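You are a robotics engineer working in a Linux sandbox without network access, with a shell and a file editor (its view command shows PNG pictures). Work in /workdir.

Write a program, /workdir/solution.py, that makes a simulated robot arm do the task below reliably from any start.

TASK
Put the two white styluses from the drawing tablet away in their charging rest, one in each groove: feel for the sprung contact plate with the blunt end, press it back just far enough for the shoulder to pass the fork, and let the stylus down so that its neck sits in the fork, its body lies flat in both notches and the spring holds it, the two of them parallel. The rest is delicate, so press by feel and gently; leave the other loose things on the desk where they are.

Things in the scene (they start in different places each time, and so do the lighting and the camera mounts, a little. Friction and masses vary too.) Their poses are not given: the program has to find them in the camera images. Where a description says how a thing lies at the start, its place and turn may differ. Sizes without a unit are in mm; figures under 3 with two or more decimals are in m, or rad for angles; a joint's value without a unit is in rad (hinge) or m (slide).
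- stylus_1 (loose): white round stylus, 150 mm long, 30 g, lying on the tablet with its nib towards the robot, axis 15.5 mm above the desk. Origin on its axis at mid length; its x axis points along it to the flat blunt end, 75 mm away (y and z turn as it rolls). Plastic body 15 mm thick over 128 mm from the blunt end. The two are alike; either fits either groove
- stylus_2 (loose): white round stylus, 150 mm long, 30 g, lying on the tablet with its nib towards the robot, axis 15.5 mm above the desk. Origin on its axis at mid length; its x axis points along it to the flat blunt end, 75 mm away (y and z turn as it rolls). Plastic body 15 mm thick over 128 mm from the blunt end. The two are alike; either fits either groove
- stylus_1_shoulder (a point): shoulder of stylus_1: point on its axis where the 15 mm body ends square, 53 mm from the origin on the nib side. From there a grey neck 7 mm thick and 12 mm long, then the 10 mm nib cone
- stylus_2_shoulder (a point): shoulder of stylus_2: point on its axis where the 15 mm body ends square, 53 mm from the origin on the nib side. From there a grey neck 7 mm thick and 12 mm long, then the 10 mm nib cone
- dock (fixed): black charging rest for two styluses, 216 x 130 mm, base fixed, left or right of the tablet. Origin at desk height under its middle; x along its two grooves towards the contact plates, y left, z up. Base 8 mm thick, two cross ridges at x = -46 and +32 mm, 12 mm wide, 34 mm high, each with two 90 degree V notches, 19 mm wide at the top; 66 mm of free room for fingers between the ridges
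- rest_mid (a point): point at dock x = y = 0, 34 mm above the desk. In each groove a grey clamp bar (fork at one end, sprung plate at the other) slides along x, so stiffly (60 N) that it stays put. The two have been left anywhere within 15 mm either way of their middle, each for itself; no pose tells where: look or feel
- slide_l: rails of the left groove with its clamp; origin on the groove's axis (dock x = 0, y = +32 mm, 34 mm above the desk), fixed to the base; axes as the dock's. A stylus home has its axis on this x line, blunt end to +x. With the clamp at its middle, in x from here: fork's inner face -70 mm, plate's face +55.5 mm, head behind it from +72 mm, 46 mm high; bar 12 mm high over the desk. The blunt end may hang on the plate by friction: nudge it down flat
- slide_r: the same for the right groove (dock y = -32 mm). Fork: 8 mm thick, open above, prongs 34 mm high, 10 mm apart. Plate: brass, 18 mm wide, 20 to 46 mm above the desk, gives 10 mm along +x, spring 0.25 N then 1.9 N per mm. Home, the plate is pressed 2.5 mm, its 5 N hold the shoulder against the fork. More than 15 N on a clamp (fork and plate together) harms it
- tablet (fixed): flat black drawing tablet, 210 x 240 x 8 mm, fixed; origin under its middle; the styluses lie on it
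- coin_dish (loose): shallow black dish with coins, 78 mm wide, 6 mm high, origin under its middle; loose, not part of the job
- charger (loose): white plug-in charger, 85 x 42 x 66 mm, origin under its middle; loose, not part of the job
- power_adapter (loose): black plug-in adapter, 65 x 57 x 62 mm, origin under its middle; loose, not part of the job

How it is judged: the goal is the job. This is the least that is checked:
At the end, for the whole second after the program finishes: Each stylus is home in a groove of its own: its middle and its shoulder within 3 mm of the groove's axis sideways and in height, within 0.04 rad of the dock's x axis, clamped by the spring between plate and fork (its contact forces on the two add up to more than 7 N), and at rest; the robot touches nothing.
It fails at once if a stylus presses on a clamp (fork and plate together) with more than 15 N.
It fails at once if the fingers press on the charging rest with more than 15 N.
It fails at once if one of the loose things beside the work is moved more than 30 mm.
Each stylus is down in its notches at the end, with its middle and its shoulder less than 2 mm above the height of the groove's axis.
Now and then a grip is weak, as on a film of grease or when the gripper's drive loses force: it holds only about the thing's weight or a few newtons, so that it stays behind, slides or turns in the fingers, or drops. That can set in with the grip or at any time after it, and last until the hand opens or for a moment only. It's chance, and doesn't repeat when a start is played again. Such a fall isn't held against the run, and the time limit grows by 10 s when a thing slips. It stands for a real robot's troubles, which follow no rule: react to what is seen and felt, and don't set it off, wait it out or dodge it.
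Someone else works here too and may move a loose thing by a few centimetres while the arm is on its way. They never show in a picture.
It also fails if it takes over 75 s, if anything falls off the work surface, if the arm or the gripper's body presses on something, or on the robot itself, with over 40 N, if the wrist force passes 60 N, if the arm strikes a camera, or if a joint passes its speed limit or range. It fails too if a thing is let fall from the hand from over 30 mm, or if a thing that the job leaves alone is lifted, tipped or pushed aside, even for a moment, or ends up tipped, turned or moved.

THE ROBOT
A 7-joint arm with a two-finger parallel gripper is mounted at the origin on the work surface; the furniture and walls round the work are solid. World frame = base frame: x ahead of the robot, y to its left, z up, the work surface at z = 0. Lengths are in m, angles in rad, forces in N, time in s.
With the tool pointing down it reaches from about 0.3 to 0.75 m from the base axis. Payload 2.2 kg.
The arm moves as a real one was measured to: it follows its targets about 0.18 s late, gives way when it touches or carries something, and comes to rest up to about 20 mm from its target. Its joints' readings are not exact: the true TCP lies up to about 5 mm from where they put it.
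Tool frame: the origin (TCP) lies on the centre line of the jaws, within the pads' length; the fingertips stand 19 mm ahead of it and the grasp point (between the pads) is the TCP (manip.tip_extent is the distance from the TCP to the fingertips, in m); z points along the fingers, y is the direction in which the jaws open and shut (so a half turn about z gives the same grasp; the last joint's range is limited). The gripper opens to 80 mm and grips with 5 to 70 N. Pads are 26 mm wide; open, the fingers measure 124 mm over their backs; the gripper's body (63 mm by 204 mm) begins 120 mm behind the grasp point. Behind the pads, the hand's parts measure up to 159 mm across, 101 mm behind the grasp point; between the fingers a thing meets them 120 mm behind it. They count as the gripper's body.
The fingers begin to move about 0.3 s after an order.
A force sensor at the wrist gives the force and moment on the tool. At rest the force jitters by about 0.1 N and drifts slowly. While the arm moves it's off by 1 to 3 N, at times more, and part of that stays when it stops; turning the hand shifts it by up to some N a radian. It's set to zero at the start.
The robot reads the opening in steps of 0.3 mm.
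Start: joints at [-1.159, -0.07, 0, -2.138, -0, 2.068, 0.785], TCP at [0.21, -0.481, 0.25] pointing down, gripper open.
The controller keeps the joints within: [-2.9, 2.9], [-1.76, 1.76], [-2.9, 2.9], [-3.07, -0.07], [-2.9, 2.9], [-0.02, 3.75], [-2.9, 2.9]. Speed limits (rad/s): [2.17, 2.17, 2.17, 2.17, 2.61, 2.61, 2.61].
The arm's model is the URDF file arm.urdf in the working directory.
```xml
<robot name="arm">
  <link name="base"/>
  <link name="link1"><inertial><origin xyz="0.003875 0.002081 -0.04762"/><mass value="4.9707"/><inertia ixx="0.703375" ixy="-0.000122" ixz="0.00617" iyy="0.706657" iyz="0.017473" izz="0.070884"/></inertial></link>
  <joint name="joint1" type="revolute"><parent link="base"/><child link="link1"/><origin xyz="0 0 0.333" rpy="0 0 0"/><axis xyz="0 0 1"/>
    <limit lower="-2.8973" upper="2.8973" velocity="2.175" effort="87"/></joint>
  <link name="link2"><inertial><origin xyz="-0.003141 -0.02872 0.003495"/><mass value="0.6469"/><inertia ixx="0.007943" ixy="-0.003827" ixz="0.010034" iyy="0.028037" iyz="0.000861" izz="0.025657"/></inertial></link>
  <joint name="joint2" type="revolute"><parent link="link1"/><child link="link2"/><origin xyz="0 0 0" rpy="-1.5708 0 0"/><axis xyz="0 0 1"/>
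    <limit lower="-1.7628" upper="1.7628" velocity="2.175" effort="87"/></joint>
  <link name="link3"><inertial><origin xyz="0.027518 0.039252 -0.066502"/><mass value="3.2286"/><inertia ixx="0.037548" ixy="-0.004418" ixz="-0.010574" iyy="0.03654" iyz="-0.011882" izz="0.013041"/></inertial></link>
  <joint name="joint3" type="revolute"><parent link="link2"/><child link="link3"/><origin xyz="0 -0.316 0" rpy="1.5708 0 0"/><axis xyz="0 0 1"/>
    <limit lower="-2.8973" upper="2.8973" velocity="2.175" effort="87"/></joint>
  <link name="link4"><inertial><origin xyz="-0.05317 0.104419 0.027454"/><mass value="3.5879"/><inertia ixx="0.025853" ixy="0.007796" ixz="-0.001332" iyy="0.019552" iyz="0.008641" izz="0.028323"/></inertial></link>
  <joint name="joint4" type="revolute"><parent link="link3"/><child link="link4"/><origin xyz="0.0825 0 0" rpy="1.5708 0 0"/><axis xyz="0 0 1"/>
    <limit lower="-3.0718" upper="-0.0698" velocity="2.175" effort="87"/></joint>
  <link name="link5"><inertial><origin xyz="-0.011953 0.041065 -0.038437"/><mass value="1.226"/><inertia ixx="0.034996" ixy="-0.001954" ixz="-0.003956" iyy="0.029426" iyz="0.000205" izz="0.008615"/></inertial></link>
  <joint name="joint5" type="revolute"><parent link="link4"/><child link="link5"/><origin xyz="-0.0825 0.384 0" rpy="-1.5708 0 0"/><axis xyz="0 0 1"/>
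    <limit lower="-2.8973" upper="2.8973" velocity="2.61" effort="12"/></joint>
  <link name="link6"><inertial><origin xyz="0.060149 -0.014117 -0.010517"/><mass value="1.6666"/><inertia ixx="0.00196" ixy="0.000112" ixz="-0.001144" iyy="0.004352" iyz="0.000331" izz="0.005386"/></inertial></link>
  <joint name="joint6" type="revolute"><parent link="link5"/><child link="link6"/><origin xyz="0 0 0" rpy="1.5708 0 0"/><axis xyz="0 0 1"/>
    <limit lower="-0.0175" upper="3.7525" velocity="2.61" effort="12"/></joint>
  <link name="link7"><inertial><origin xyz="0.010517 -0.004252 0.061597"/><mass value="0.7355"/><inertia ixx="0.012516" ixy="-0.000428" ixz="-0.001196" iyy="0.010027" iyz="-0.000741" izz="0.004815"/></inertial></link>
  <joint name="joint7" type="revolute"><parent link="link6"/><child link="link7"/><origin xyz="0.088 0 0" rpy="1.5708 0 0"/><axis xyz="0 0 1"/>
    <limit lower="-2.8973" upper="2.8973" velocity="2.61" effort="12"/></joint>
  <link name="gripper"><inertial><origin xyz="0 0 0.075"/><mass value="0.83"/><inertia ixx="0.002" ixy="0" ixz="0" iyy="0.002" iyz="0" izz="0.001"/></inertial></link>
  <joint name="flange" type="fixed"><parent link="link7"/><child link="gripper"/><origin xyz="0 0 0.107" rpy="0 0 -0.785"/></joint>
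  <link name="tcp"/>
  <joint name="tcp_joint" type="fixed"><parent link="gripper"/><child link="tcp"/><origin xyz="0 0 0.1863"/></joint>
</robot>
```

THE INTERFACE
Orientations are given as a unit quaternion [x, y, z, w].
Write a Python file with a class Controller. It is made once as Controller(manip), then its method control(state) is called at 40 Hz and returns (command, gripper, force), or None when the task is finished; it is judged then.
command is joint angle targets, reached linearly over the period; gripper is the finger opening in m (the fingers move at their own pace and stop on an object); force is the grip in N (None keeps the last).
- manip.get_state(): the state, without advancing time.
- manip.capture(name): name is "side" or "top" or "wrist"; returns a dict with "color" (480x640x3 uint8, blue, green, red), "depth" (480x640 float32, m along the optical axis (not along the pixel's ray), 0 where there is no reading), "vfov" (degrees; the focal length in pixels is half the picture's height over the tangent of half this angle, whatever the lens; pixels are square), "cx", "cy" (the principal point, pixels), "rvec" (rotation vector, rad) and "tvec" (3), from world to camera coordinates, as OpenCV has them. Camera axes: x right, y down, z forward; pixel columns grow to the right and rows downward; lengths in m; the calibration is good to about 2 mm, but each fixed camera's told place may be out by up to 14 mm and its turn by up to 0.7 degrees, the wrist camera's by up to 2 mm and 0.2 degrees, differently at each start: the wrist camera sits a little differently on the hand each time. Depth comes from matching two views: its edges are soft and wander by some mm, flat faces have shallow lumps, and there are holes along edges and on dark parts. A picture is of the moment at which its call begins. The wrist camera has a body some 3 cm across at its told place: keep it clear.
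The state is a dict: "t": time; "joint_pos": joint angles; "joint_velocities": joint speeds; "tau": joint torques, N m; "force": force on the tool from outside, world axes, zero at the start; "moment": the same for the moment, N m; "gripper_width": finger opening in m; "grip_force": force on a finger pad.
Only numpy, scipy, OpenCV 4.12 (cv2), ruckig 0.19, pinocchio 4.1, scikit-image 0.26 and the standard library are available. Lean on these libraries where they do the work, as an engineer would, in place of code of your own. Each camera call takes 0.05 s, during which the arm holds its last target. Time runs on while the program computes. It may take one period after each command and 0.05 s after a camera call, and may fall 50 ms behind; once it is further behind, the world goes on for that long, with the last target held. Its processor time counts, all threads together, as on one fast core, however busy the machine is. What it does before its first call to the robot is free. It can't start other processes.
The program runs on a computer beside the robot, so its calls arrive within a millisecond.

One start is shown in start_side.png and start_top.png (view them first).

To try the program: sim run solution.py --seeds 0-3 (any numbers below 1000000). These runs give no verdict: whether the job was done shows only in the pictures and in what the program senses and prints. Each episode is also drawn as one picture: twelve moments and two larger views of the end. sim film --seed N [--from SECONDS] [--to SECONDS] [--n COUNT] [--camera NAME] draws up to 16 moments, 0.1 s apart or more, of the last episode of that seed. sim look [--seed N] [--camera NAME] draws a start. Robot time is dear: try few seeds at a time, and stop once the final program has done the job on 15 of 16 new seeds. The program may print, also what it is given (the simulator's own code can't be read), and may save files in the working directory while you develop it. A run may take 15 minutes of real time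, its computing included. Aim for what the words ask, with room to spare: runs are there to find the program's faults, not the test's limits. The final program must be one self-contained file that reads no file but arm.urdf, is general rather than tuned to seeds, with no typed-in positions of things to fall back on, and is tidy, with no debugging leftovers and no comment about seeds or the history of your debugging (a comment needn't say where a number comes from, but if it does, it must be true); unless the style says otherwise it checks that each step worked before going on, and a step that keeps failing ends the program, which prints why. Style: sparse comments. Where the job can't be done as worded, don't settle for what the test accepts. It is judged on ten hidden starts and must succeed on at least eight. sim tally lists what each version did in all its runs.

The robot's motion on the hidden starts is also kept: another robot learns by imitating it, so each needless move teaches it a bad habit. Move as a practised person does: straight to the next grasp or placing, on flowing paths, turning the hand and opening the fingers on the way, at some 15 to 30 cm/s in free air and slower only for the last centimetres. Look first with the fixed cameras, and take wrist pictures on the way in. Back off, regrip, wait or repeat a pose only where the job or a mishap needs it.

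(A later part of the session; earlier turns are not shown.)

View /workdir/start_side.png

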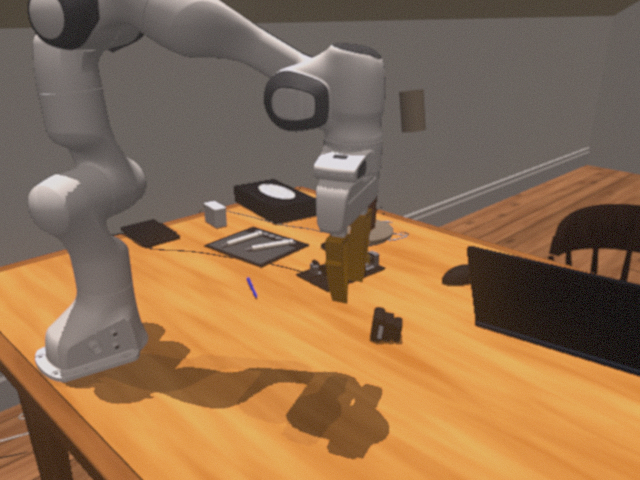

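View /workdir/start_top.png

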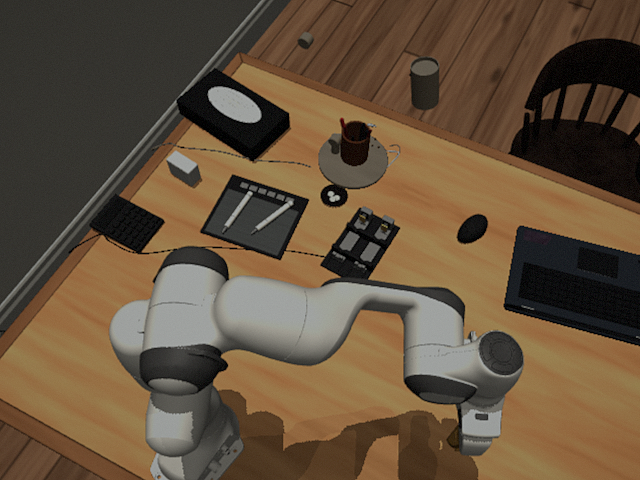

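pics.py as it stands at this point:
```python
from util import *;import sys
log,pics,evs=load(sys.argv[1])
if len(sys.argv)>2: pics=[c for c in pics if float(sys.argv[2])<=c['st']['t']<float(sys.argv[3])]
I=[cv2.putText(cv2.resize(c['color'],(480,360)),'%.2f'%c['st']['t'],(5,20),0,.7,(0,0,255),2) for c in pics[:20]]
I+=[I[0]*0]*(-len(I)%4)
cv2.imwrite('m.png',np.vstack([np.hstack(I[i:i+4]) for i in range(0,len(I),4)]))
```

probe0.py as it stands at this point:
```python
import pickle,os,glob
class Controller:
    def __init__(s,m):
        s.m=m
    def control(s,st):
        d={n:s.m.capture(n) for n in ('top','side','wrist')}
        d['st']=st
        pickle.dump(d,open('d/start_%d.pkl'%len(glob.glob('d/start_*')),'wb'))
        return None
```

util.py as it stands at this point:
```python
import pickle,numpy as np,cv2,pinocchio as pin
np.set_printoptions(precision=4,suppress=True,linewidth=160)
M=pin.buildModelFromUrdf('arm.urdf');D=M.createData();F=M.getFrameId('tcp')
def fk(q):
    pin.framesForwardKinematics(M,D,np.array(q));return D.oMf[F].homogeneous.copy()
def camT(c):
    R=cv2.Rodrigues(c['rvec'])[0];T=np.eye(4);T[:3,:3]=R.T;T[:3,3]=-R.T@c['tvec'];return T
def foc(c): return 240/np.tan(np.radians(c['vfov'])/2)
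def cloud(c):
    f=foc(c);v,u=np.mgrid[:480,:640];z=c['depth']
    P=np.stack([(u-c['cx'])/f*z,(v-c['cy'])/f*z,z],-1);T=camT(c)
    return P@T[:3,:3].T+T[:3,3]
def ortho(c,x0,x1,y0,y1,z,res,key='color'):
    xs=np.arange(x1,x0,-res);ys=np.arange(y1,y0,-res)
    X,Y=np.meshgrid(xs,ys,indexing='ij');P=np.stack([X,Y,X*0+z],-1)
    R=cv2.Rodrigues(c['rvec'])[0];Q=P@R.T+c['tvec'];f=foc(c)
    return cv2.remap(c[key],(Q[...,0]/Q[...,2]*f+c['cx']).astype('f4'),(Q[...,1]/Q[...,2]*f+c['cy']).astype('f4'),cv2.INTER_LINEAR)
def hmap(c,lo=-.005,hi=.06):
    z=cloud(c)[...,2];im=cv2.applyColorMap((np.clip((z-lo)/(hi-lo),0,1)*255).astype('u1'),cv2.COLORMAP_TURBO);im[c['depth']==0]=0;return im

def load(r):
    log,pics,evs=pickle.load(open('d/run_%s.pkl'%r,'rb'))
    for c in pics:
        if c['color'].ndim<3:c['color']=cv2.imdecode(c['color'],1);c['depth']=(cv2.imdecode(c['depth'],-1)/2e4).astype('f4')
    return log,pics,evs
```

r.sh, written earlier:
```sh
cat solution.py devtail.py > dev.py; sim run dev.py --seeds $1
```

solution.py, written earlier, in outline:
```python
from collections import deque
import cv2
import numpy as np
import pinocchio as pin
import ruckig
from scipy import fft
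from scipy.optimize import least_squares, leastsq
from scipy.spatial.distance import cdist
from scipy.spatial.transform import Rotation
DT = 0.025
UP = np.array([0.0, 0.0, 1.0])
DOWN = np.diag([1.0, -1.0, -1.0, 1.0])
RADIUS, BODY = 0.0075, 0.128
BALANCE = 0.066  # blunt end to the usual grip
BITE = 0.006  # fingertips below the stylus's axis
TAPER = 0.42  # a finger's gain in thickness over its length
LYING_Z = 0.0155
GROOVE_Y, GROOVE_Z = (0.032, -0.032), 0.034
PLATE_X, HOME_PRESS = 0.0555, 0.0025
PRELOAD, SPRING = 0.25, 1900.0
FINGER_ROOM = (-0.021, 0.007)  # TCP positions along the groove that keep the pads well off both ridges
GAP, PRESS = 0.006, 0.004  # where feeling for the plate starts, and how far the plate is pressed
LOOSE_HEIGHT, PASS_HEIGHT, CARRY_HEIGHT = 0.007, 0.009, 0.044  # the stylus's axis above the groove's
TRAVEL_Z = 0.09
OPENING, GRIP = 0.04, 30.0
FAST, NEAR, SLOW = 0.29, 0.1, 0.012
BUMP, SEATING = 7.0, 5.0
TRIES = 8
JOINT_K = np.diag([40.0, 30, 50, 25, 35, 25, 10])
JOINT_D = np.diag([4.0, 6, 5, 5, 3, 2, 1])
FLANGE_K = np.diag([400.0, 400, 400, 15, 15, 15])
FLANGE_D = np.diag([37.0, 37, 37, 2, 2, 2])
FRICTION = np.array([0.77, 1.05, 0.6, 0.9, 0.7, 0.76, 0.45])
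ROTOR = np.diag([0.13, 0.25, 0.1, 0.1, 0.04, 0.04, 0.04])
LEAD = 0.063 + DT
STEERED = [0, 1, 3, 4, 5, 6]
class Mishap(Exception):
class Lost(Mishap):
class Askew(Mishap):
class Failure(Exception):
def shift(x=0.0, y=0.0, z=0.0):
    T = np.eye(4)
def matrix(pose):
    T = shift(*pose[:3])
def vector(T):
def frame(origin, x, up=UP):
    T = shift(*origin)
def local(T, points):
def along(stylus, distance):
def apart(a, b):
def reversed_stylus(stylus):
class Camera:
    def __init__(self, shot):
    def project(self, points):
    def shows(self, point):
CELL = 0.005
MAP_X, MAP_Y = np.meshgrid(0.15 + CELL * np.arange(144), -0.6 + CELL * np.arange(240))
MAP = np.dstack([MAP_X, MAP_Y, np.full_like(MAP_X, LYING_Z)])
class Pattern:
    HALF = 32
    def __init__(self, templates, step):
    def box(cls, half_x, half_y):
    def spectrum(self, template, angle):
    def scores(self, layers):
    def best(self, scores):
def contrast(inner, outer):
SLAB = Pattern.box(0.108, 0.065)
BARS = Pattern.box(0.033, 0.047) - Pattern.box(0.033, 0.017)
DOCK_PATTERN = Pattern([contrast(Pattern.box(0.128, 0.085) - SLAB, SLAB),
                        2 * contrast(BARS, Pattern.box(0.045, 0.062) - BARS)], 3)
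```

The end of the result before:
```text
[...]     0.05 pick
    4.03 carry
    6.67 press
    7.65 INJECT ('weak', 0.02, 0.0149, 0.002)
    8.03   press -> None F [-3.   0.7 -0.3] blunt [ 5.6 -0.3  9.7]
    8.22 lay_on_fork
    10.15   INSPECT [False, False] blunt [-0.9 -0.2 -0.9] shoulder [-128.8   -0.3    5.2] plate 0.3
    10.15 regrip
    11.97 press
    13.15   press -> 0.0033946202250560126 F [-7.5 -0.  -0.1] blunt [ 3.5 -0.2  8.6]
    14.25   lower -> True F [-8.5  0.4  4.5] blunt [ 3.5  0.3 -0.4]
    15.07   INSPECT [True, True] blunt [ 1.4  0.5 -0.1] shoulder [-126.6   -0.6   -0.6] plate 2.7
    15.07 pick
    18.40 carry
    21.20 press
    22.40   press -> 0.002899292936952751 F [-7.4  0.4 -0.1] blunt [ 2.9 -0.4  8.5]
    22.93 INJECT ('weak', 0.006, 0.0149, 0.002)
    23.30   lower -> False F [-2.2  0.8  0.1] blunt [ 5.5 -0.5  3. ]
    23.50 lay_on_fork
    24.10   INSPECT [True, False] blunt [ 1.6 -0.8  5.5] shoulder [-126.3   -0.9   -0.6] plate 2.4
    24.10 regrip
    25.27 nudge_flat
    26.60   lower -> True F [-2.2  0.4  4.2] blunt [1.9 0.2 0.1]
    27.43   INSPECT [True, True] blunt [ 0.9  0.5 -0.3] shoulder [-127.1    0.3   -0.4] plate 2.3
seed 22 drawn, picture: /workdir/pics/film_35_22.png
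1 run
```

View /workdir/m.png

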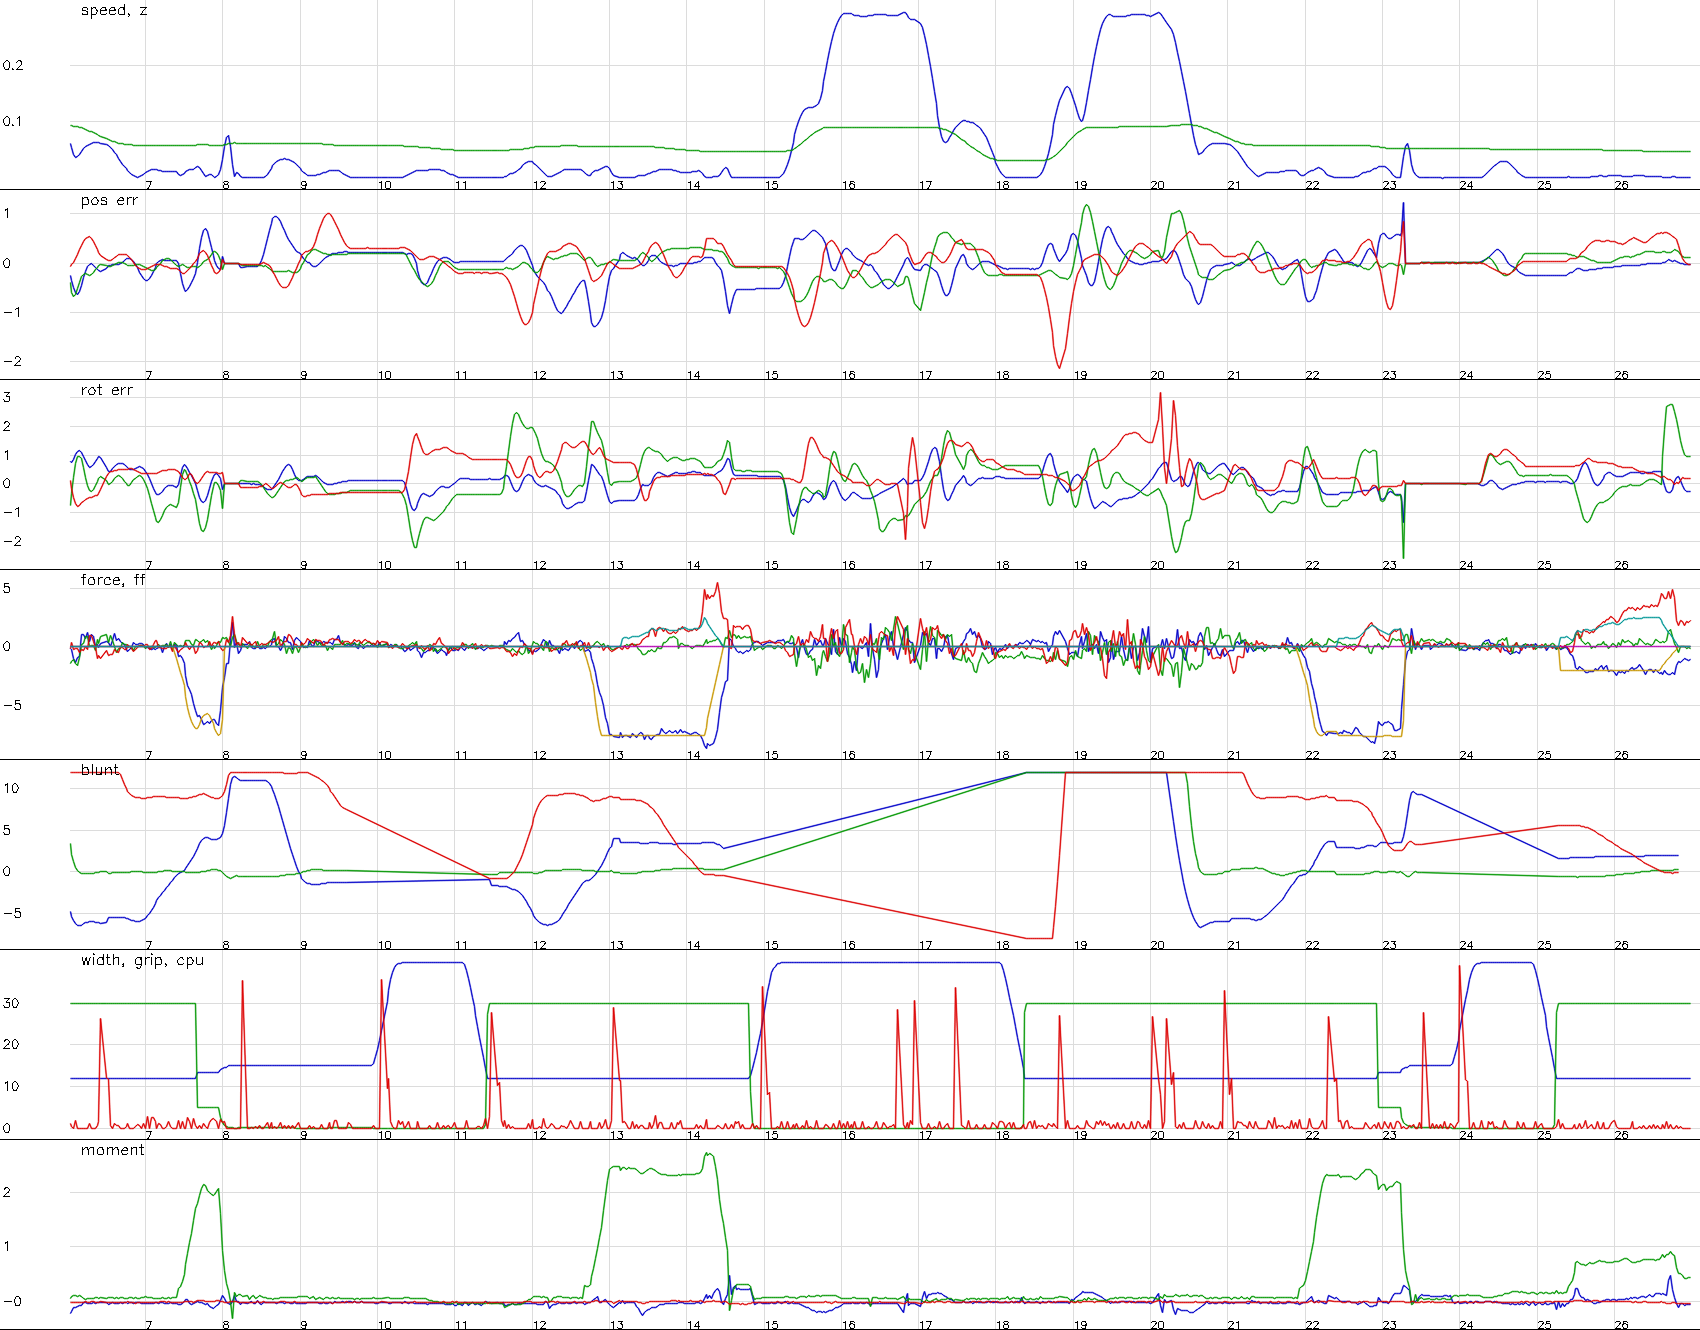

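```bash
cd /workdir; sim run solution.py --seeds 100-107; sim run solution.py --seeds 108-115
```

```text
seed 100: ran (21.61 s, 0.06 s of it while the program computed)
  peaks (forces smoothed over 0.04 s; joint_speed as a share of its limit): {'wrist_N': 10.11, 'joint_speed': 0.3}
seed 101: ran (21.33 s, 0.06 s of it while the program computed)
  peaks (forces smoothed over 0.04 s; joint_speed as a share of its limit): {'wrist_N': 10.02, 'joint_speed': 0.29}
seed 102: ran (20.07 s)
  peaks (forces smoothed over 0.04 s; joint_speed as a share of its limit): {'wrist_N': 9.3, 'joint_speed': 0.38}
seed 103: ran (20.52 s, 0.05 s of it while the program computed)
  peaks (forces smoothed over 0.04 s; joint_speed as a share of its limit): {'wrist_N': 9.43, 'joint_speed': 0.3}
seed 104: ran (20.17 s)
  peaks (forces smoothed over 0.04 s; joint_speed as a share of its limit): {'wrist_N': 9.65, 'joint_speed': 0.45}
seed 105: ran (20.5 s)
  peaks (forces smoothed over 0.04 s; joint_speed as a share of its limit): {'wrist_N': 9.47, 'joint_speed': 0.38}
seed 106: ran (10.87 s)
  peaks (forces smoothed over 0.04 s; joint_speed as a share of its limit): {'wrist_N': 9.07, 'joint_speed': 0.31}
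  printed:
    Giving up: the work is out of the arm's reach
seed 107: ran (20.25 s, 0.05 s of it while the program computed)
  peaks (forces smoothed over 0.04 s; joint_speed as a share of its limit): {'wrist_N': 9.13, 'joint_speed': 0.43}
seed 100 drawn, picture: /workdir/pics/film_43_100.png
seed 101 drawn, picture: /workdir/pics/film_43_101.png
seed 102 drawn, picture: /workdir/pics/film_43_102.png
seed 103 drawn, picture: /workdir/pics/film_43_103.png
seed 104 drawn, picture: /workdir/pics/film_43_104.png
seed 105 drawn, picture: /workdir/pics/film_43_105.png
seed 106 drawn, picture: /workdir/pics/film_43_106.png
seed 107 drawn, picture: /workdir/pics/film_43_107.png
8 run
seed 108: ran (11.35 s)
  peaks (forces smoothed over 0.04 s; joint_speed as a share of its limit): {'wrist_N': 1.68, 'joint_speed': 0.3}
  printed:
    5.5 s: the contact plate can't be seen
    6.1 s: the contact plate can't be seen
    6.8 s: the contact plate can't be seen
    7.4 s: the contact plate can't be seen
    8.1 s: the contact plate can't be seen
    8.8 s: the contact plate can't be seen
    9.4 s: the contact plate can't be seen
    10.1 s: the contact plate can't be seen
    Giving up: 8 tries failed; in the last one the contact plate can't be seen
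seed 109: ran (21.65 s)
  peaks (forces smoothed over 0.04 s; joint_speed as a share of its limit): {'wrist_N': 9.94, 'joint_speed': 0.47}
seed 110: ran (20.15 s, 0.05 s of it while the program computed)
  peaks (forces smoothed over 0.04 s; joint_speed as a share of its limit): {'wrist_N': 9.32, 'joint_speed': 0.6}
seed 111: ran (21.46 s, 0.06 s of it while the program computed)
  peaks (forces smoothed over 0.04 s; joint_speed as a share of its limit): {'wrist_N': 9.71, 'joint_speed': 0.31}
seed 112: ran (21.4 s, 0.05 s of it while the program computed)
  peaks (forces smoothed over 0.04 s; joint_speed as a share of its limit): {'wrist_N': 9.23, 'joint_speed': 0.3}
seed 113: ran (20.55 s)
  peaks (forces smoothed over 0.04 s; joint_speed as a share of its limit): {'wrist_N': 9.37, 'joint_speed': 0.35}
seed 114: ran (20.65 s)
  peaks (forces smoothed over 0.04 s; joint_speed as a share of its limit): {'wrist_N': 9.57, 'joint_speed': 0.29}
seed 115: ran (20.15 s, 0.05 s of it while the program computed)
  peaks (forces smoothed over 0.04 s; joint_speed as a share of its limit): {'wrist_N': 9.93, 'joint_speed': 0.26}
seed 108 drawn, picture: /workdir/pics/film_51_108.png
seed 109 drawn, picture: /workdir/pics/film_51_109.png
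seed 110 drawn, picture: /workdir/pics/film_51_110.png
seed 111 drawn, picture: /workdir/pics/film_51_111.png
seed 112 drawn, picture: /workdir/pics/film_51_112.png
seed 113 drawn, picture: /workdir/pics/film_51_113.png
seed 114 drawn, picture: /workdir/pics/film_51_114.png
seed 115 drawn, picture: /workdir/pics/film_51_115.png
8 run
```

```bash
cd /workdir; sh r.sh 106 | cut -c1-170; sh r.sh 108 | cut -c1-170 | head -24; python pics.py 25; cp m.png m2.png; python pics.py 26 0 7
```

View /workdir/m2.png

View /workdir/m.png

```text
seed 106: ran (10.92 s, 0.05 s of it while the program computed)
  peaks (forces smoothed over 0.04 s; joint_speed as a share of its limit): {'wrist_N': 9.07, 'joint_speed': 0.31}
  printed:
    Giving up: the work is out of the arm's reach
    d/run_25.pkl
    0.05 pick
    3.48 carry
    4.88   aim (True, True) dock [ 609.6   72.8    3.5   -7.    -5.2 -192.6] plates [42.8 56.5] held [ 57.2   1.5 -12.9  -0.   -0.   -4.1]
    5.08   aim (True, True) dock [ 609.5   73.1    4.    -6.9   -5.4 -193.9] plates [43.2 56.5] held [ 57.6   1.5 -12.9   0.    1.3  -6.4]
    5.83   aim (True, True) dock [ 609.2   73.3    4.5   -6.5   -6.6 -191.3] plates [42.6 56.5] held [ 57.4   1.5 -12.9   0.    0.   -4. ]
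    5.92 press
    7.33   press -> 0.0034241497455133707 F [-7.5 -0.2  0.1] blunt [ 3.3 -0.4  8.7]
    8.53   lower -> True F [-8.3  0.7  4.1] blunt [ 3.5 -0.1  0. ]
    9.35   INSPECT [True, True] blunt [ 1.1  0.3 -0.2] shoulder [-126.9   -0.3   -0.5] plate 2.7
    9.35 pick
seed 106 drawn, picture: /workdir/pics/film_52_106.png
1 run
seed 108: ran (11.58 s, 0.23 s of it while the program computed)
  peaks (forces smoothed over 0.04 s; joint_speed as a share of its limit): {'wrist_N': 1.68, 'joint_speed': 0.3}
  printed:
    5.5 s: the contact plate can't be seen
    6.1 s: the contact plate can't be seen
    6.8 s: the contact plate can't be seen
    7.4 s: the contact plate can't be seen
    8.1 s: the contact plate can't be seen
    8.8 s: the contact plate can't be seen
    9.4 s: the contact plate can't be seen
    10.1 s: the contact plate can't be seen
    Giving up: 8 tries failed; in the last one the contact plate can't be seen
    d/run_26.pkl
    0.05 pick
    3.88 carry
    4.80   aim (True, False) dock [545.  154.7   0.    0.    0.  -52.4] plates [49.5 44.5] held [ 63.4   1.8 -12.7   0.    1.4  -1.7]
    5.00   aim (True, False) dock [545.  154.7   0.    0.    0.  -52.4] plates [49.5 44.5] held [ 63.5   1.7 -12.7   0.    1.3  -3.7]
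    5.47   aim (True, False) dock [545.  154.7   0.    0.    0.  -52.4] plates [49.5 44.5] held [ 63.4   1.6 -12.7   0.    1.3  -5.2]
    5.47 carry MISHAP the contact plate can't be seen
    5.47 carry
    5.67   aim (True, False) dock [545.  154.7   0.    0.    0.  -52.4] plates [49.5 44.5] held [ 63.3   1.8 -12.8   0.    1.8  -2.9]
    5.80   aim (True, False) dock [545.  154.7   0.    0.    0.  -52.4] plates [49.5 44.5] held [ 63.5   1.8 -12.7   0.    1.4  -3. ]
    6.08   aim (True, False) dock [545.  154.7   0.    0.    0.  -52.4] plates [49.5 44.5] held [ 63.5   1.6 -12.7  -0.    1.7  -6.2]
    6.08 carry MISHAP the contact plate can't be seen
```

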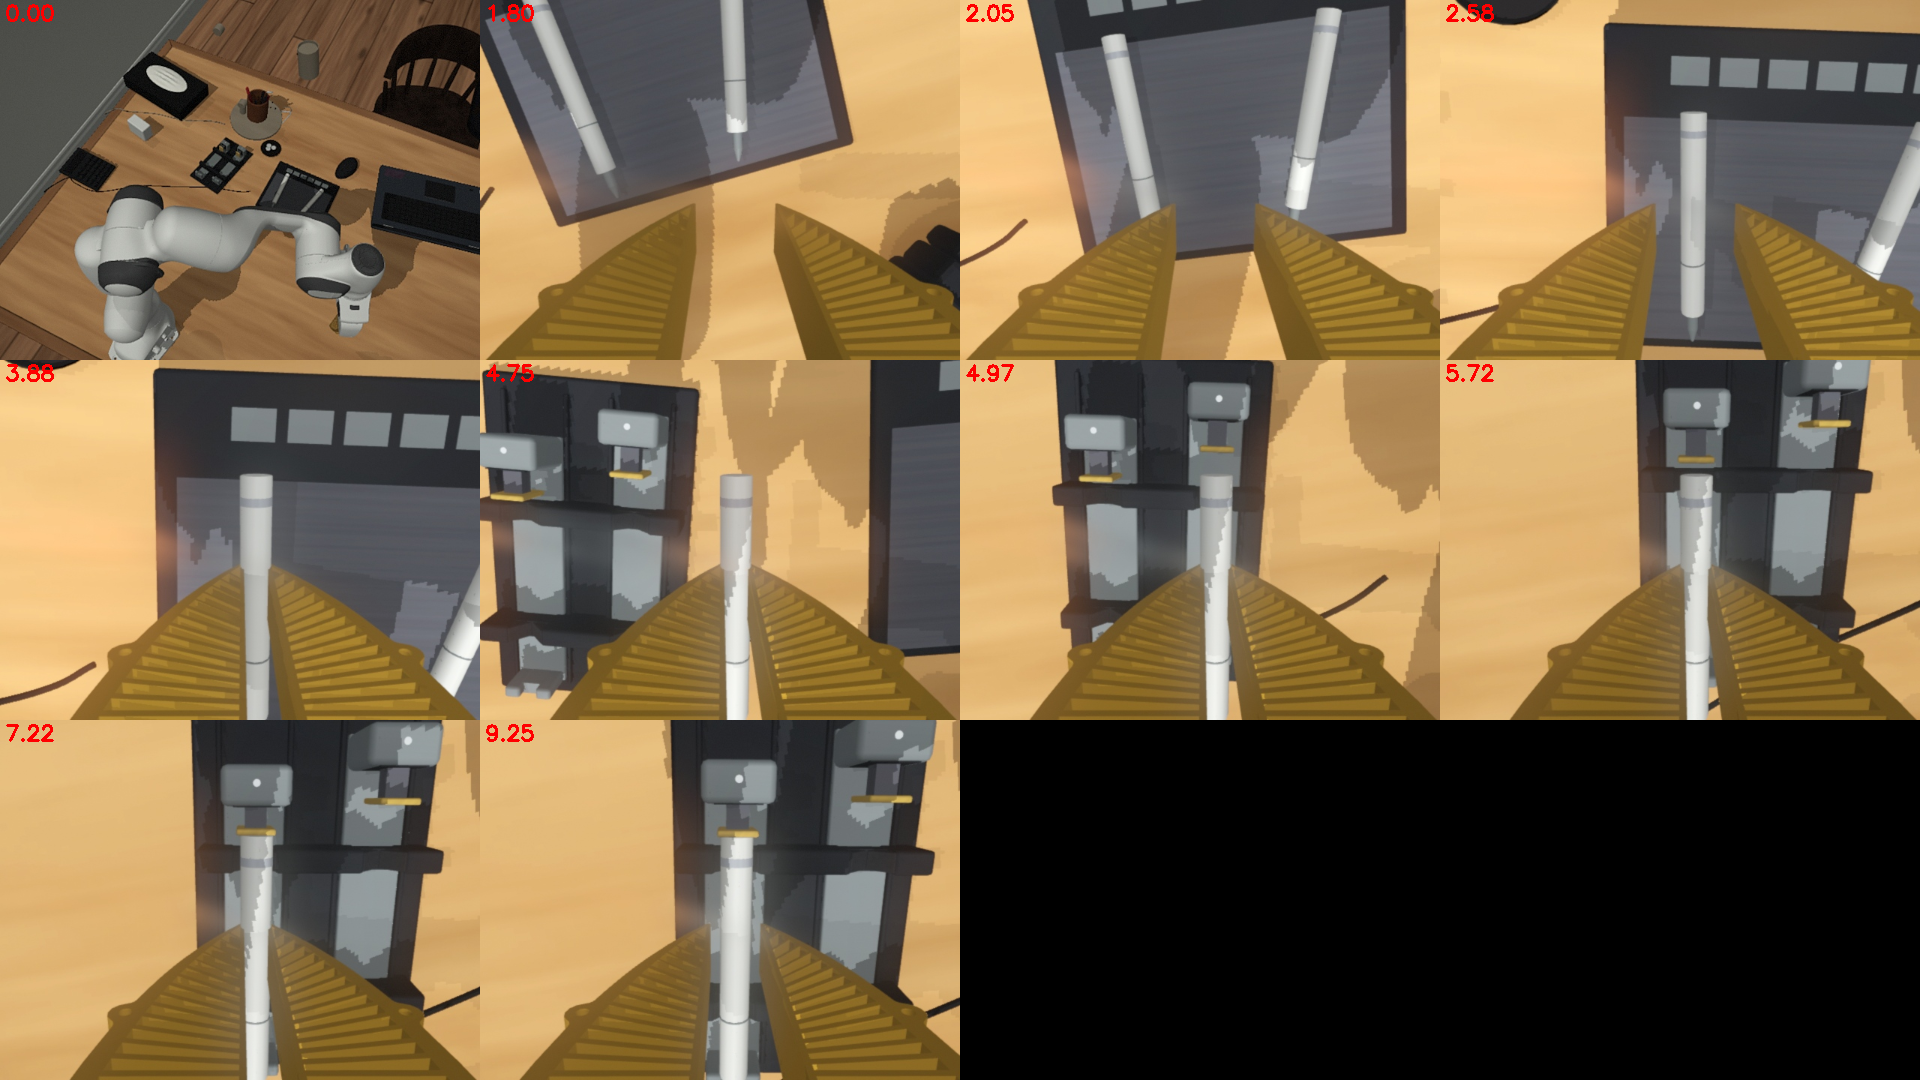

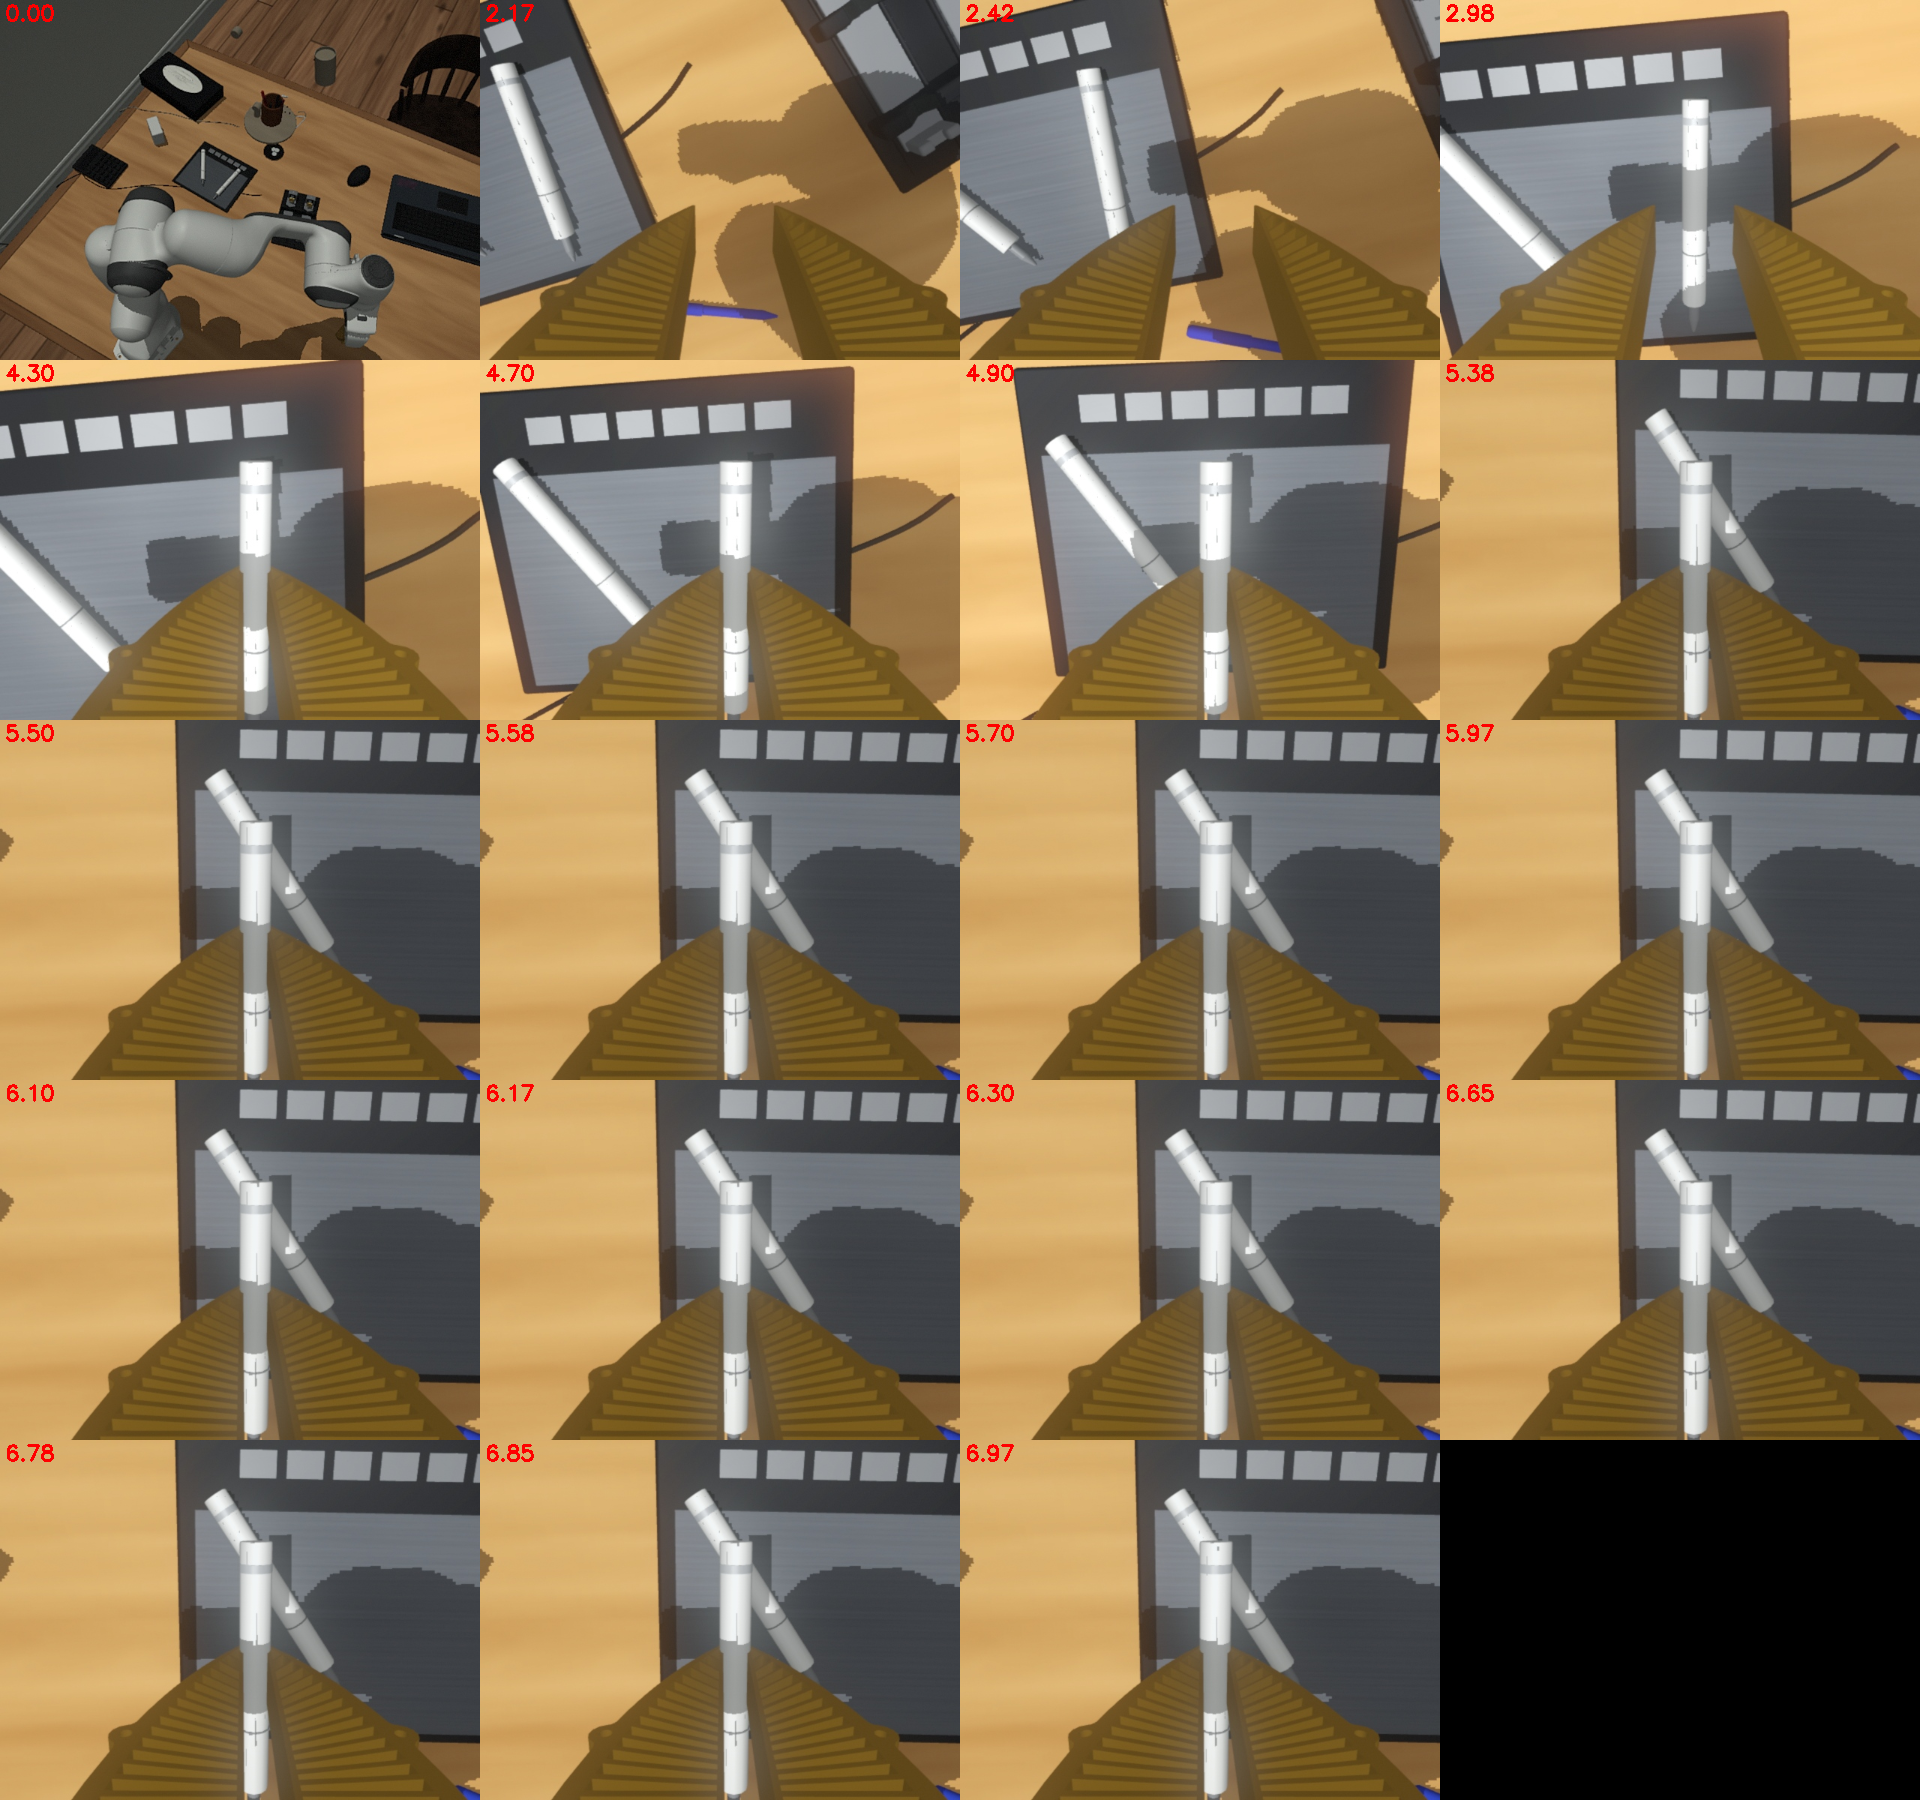

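```bash
cd /workdir; cat > probe0.py <<'E'
import pickle,random
class Controller:
    def __init__(s,m):s.m=m
    def control(s,st):
        d={n:s.m.capture(n) for n in ('top','side')}
        pickle.dump(d,open('d/s2_%d.pkl'%int(abs(d['top']['tvec'][0])*1e9),'wb'))
E
sim run probe0.py --seeds 200-229 | tail -1
cat > t3.py <<'E'
from util import *;import solution as S,glob,sys
cs=[load(r)[1][0] for r in (25,26)]+[pickle.load(open(f,'rb'))['top'] for f in sorted(glob.glob('d/s2_*'))+sorted(glob.glob('d/start_*'))]+[load(r)[1][0] for r in [10]+list(range(13,25))]
pickle.dump(cs,open('d/tops.pkl','wb'))
I=[]
for c in cs[:32]:
    o=S.Overview(c);st=o.styluses();dk=o.dock();r=.002
    im=ortho(c,.3,.85,-.45,.45,.0155,r)[:275,:450].copy();px=lambda p:(int((.45-p[1])/r),int((.85-p[0])/r))
    for s in st:cv2.line(im,px(S.along(s,0)),px(S.along(s,.128)),(0,0,255))
    if dk:cv2.polylines(im,[np.array([px(dk[0]@[a*.108,b*.065,0,1]) for a,b in((1,1),(1,-1),(-1,-1),(-1,1))])],True,(0,255,0))
    I.append(im)
cv2.imwrite('m.png',np.vstack([np.hstack(I[i:i+4]) for i in range(0,32,4)]))
E
python t3.py
```

View /workdir/m.png

```text
30 run
```

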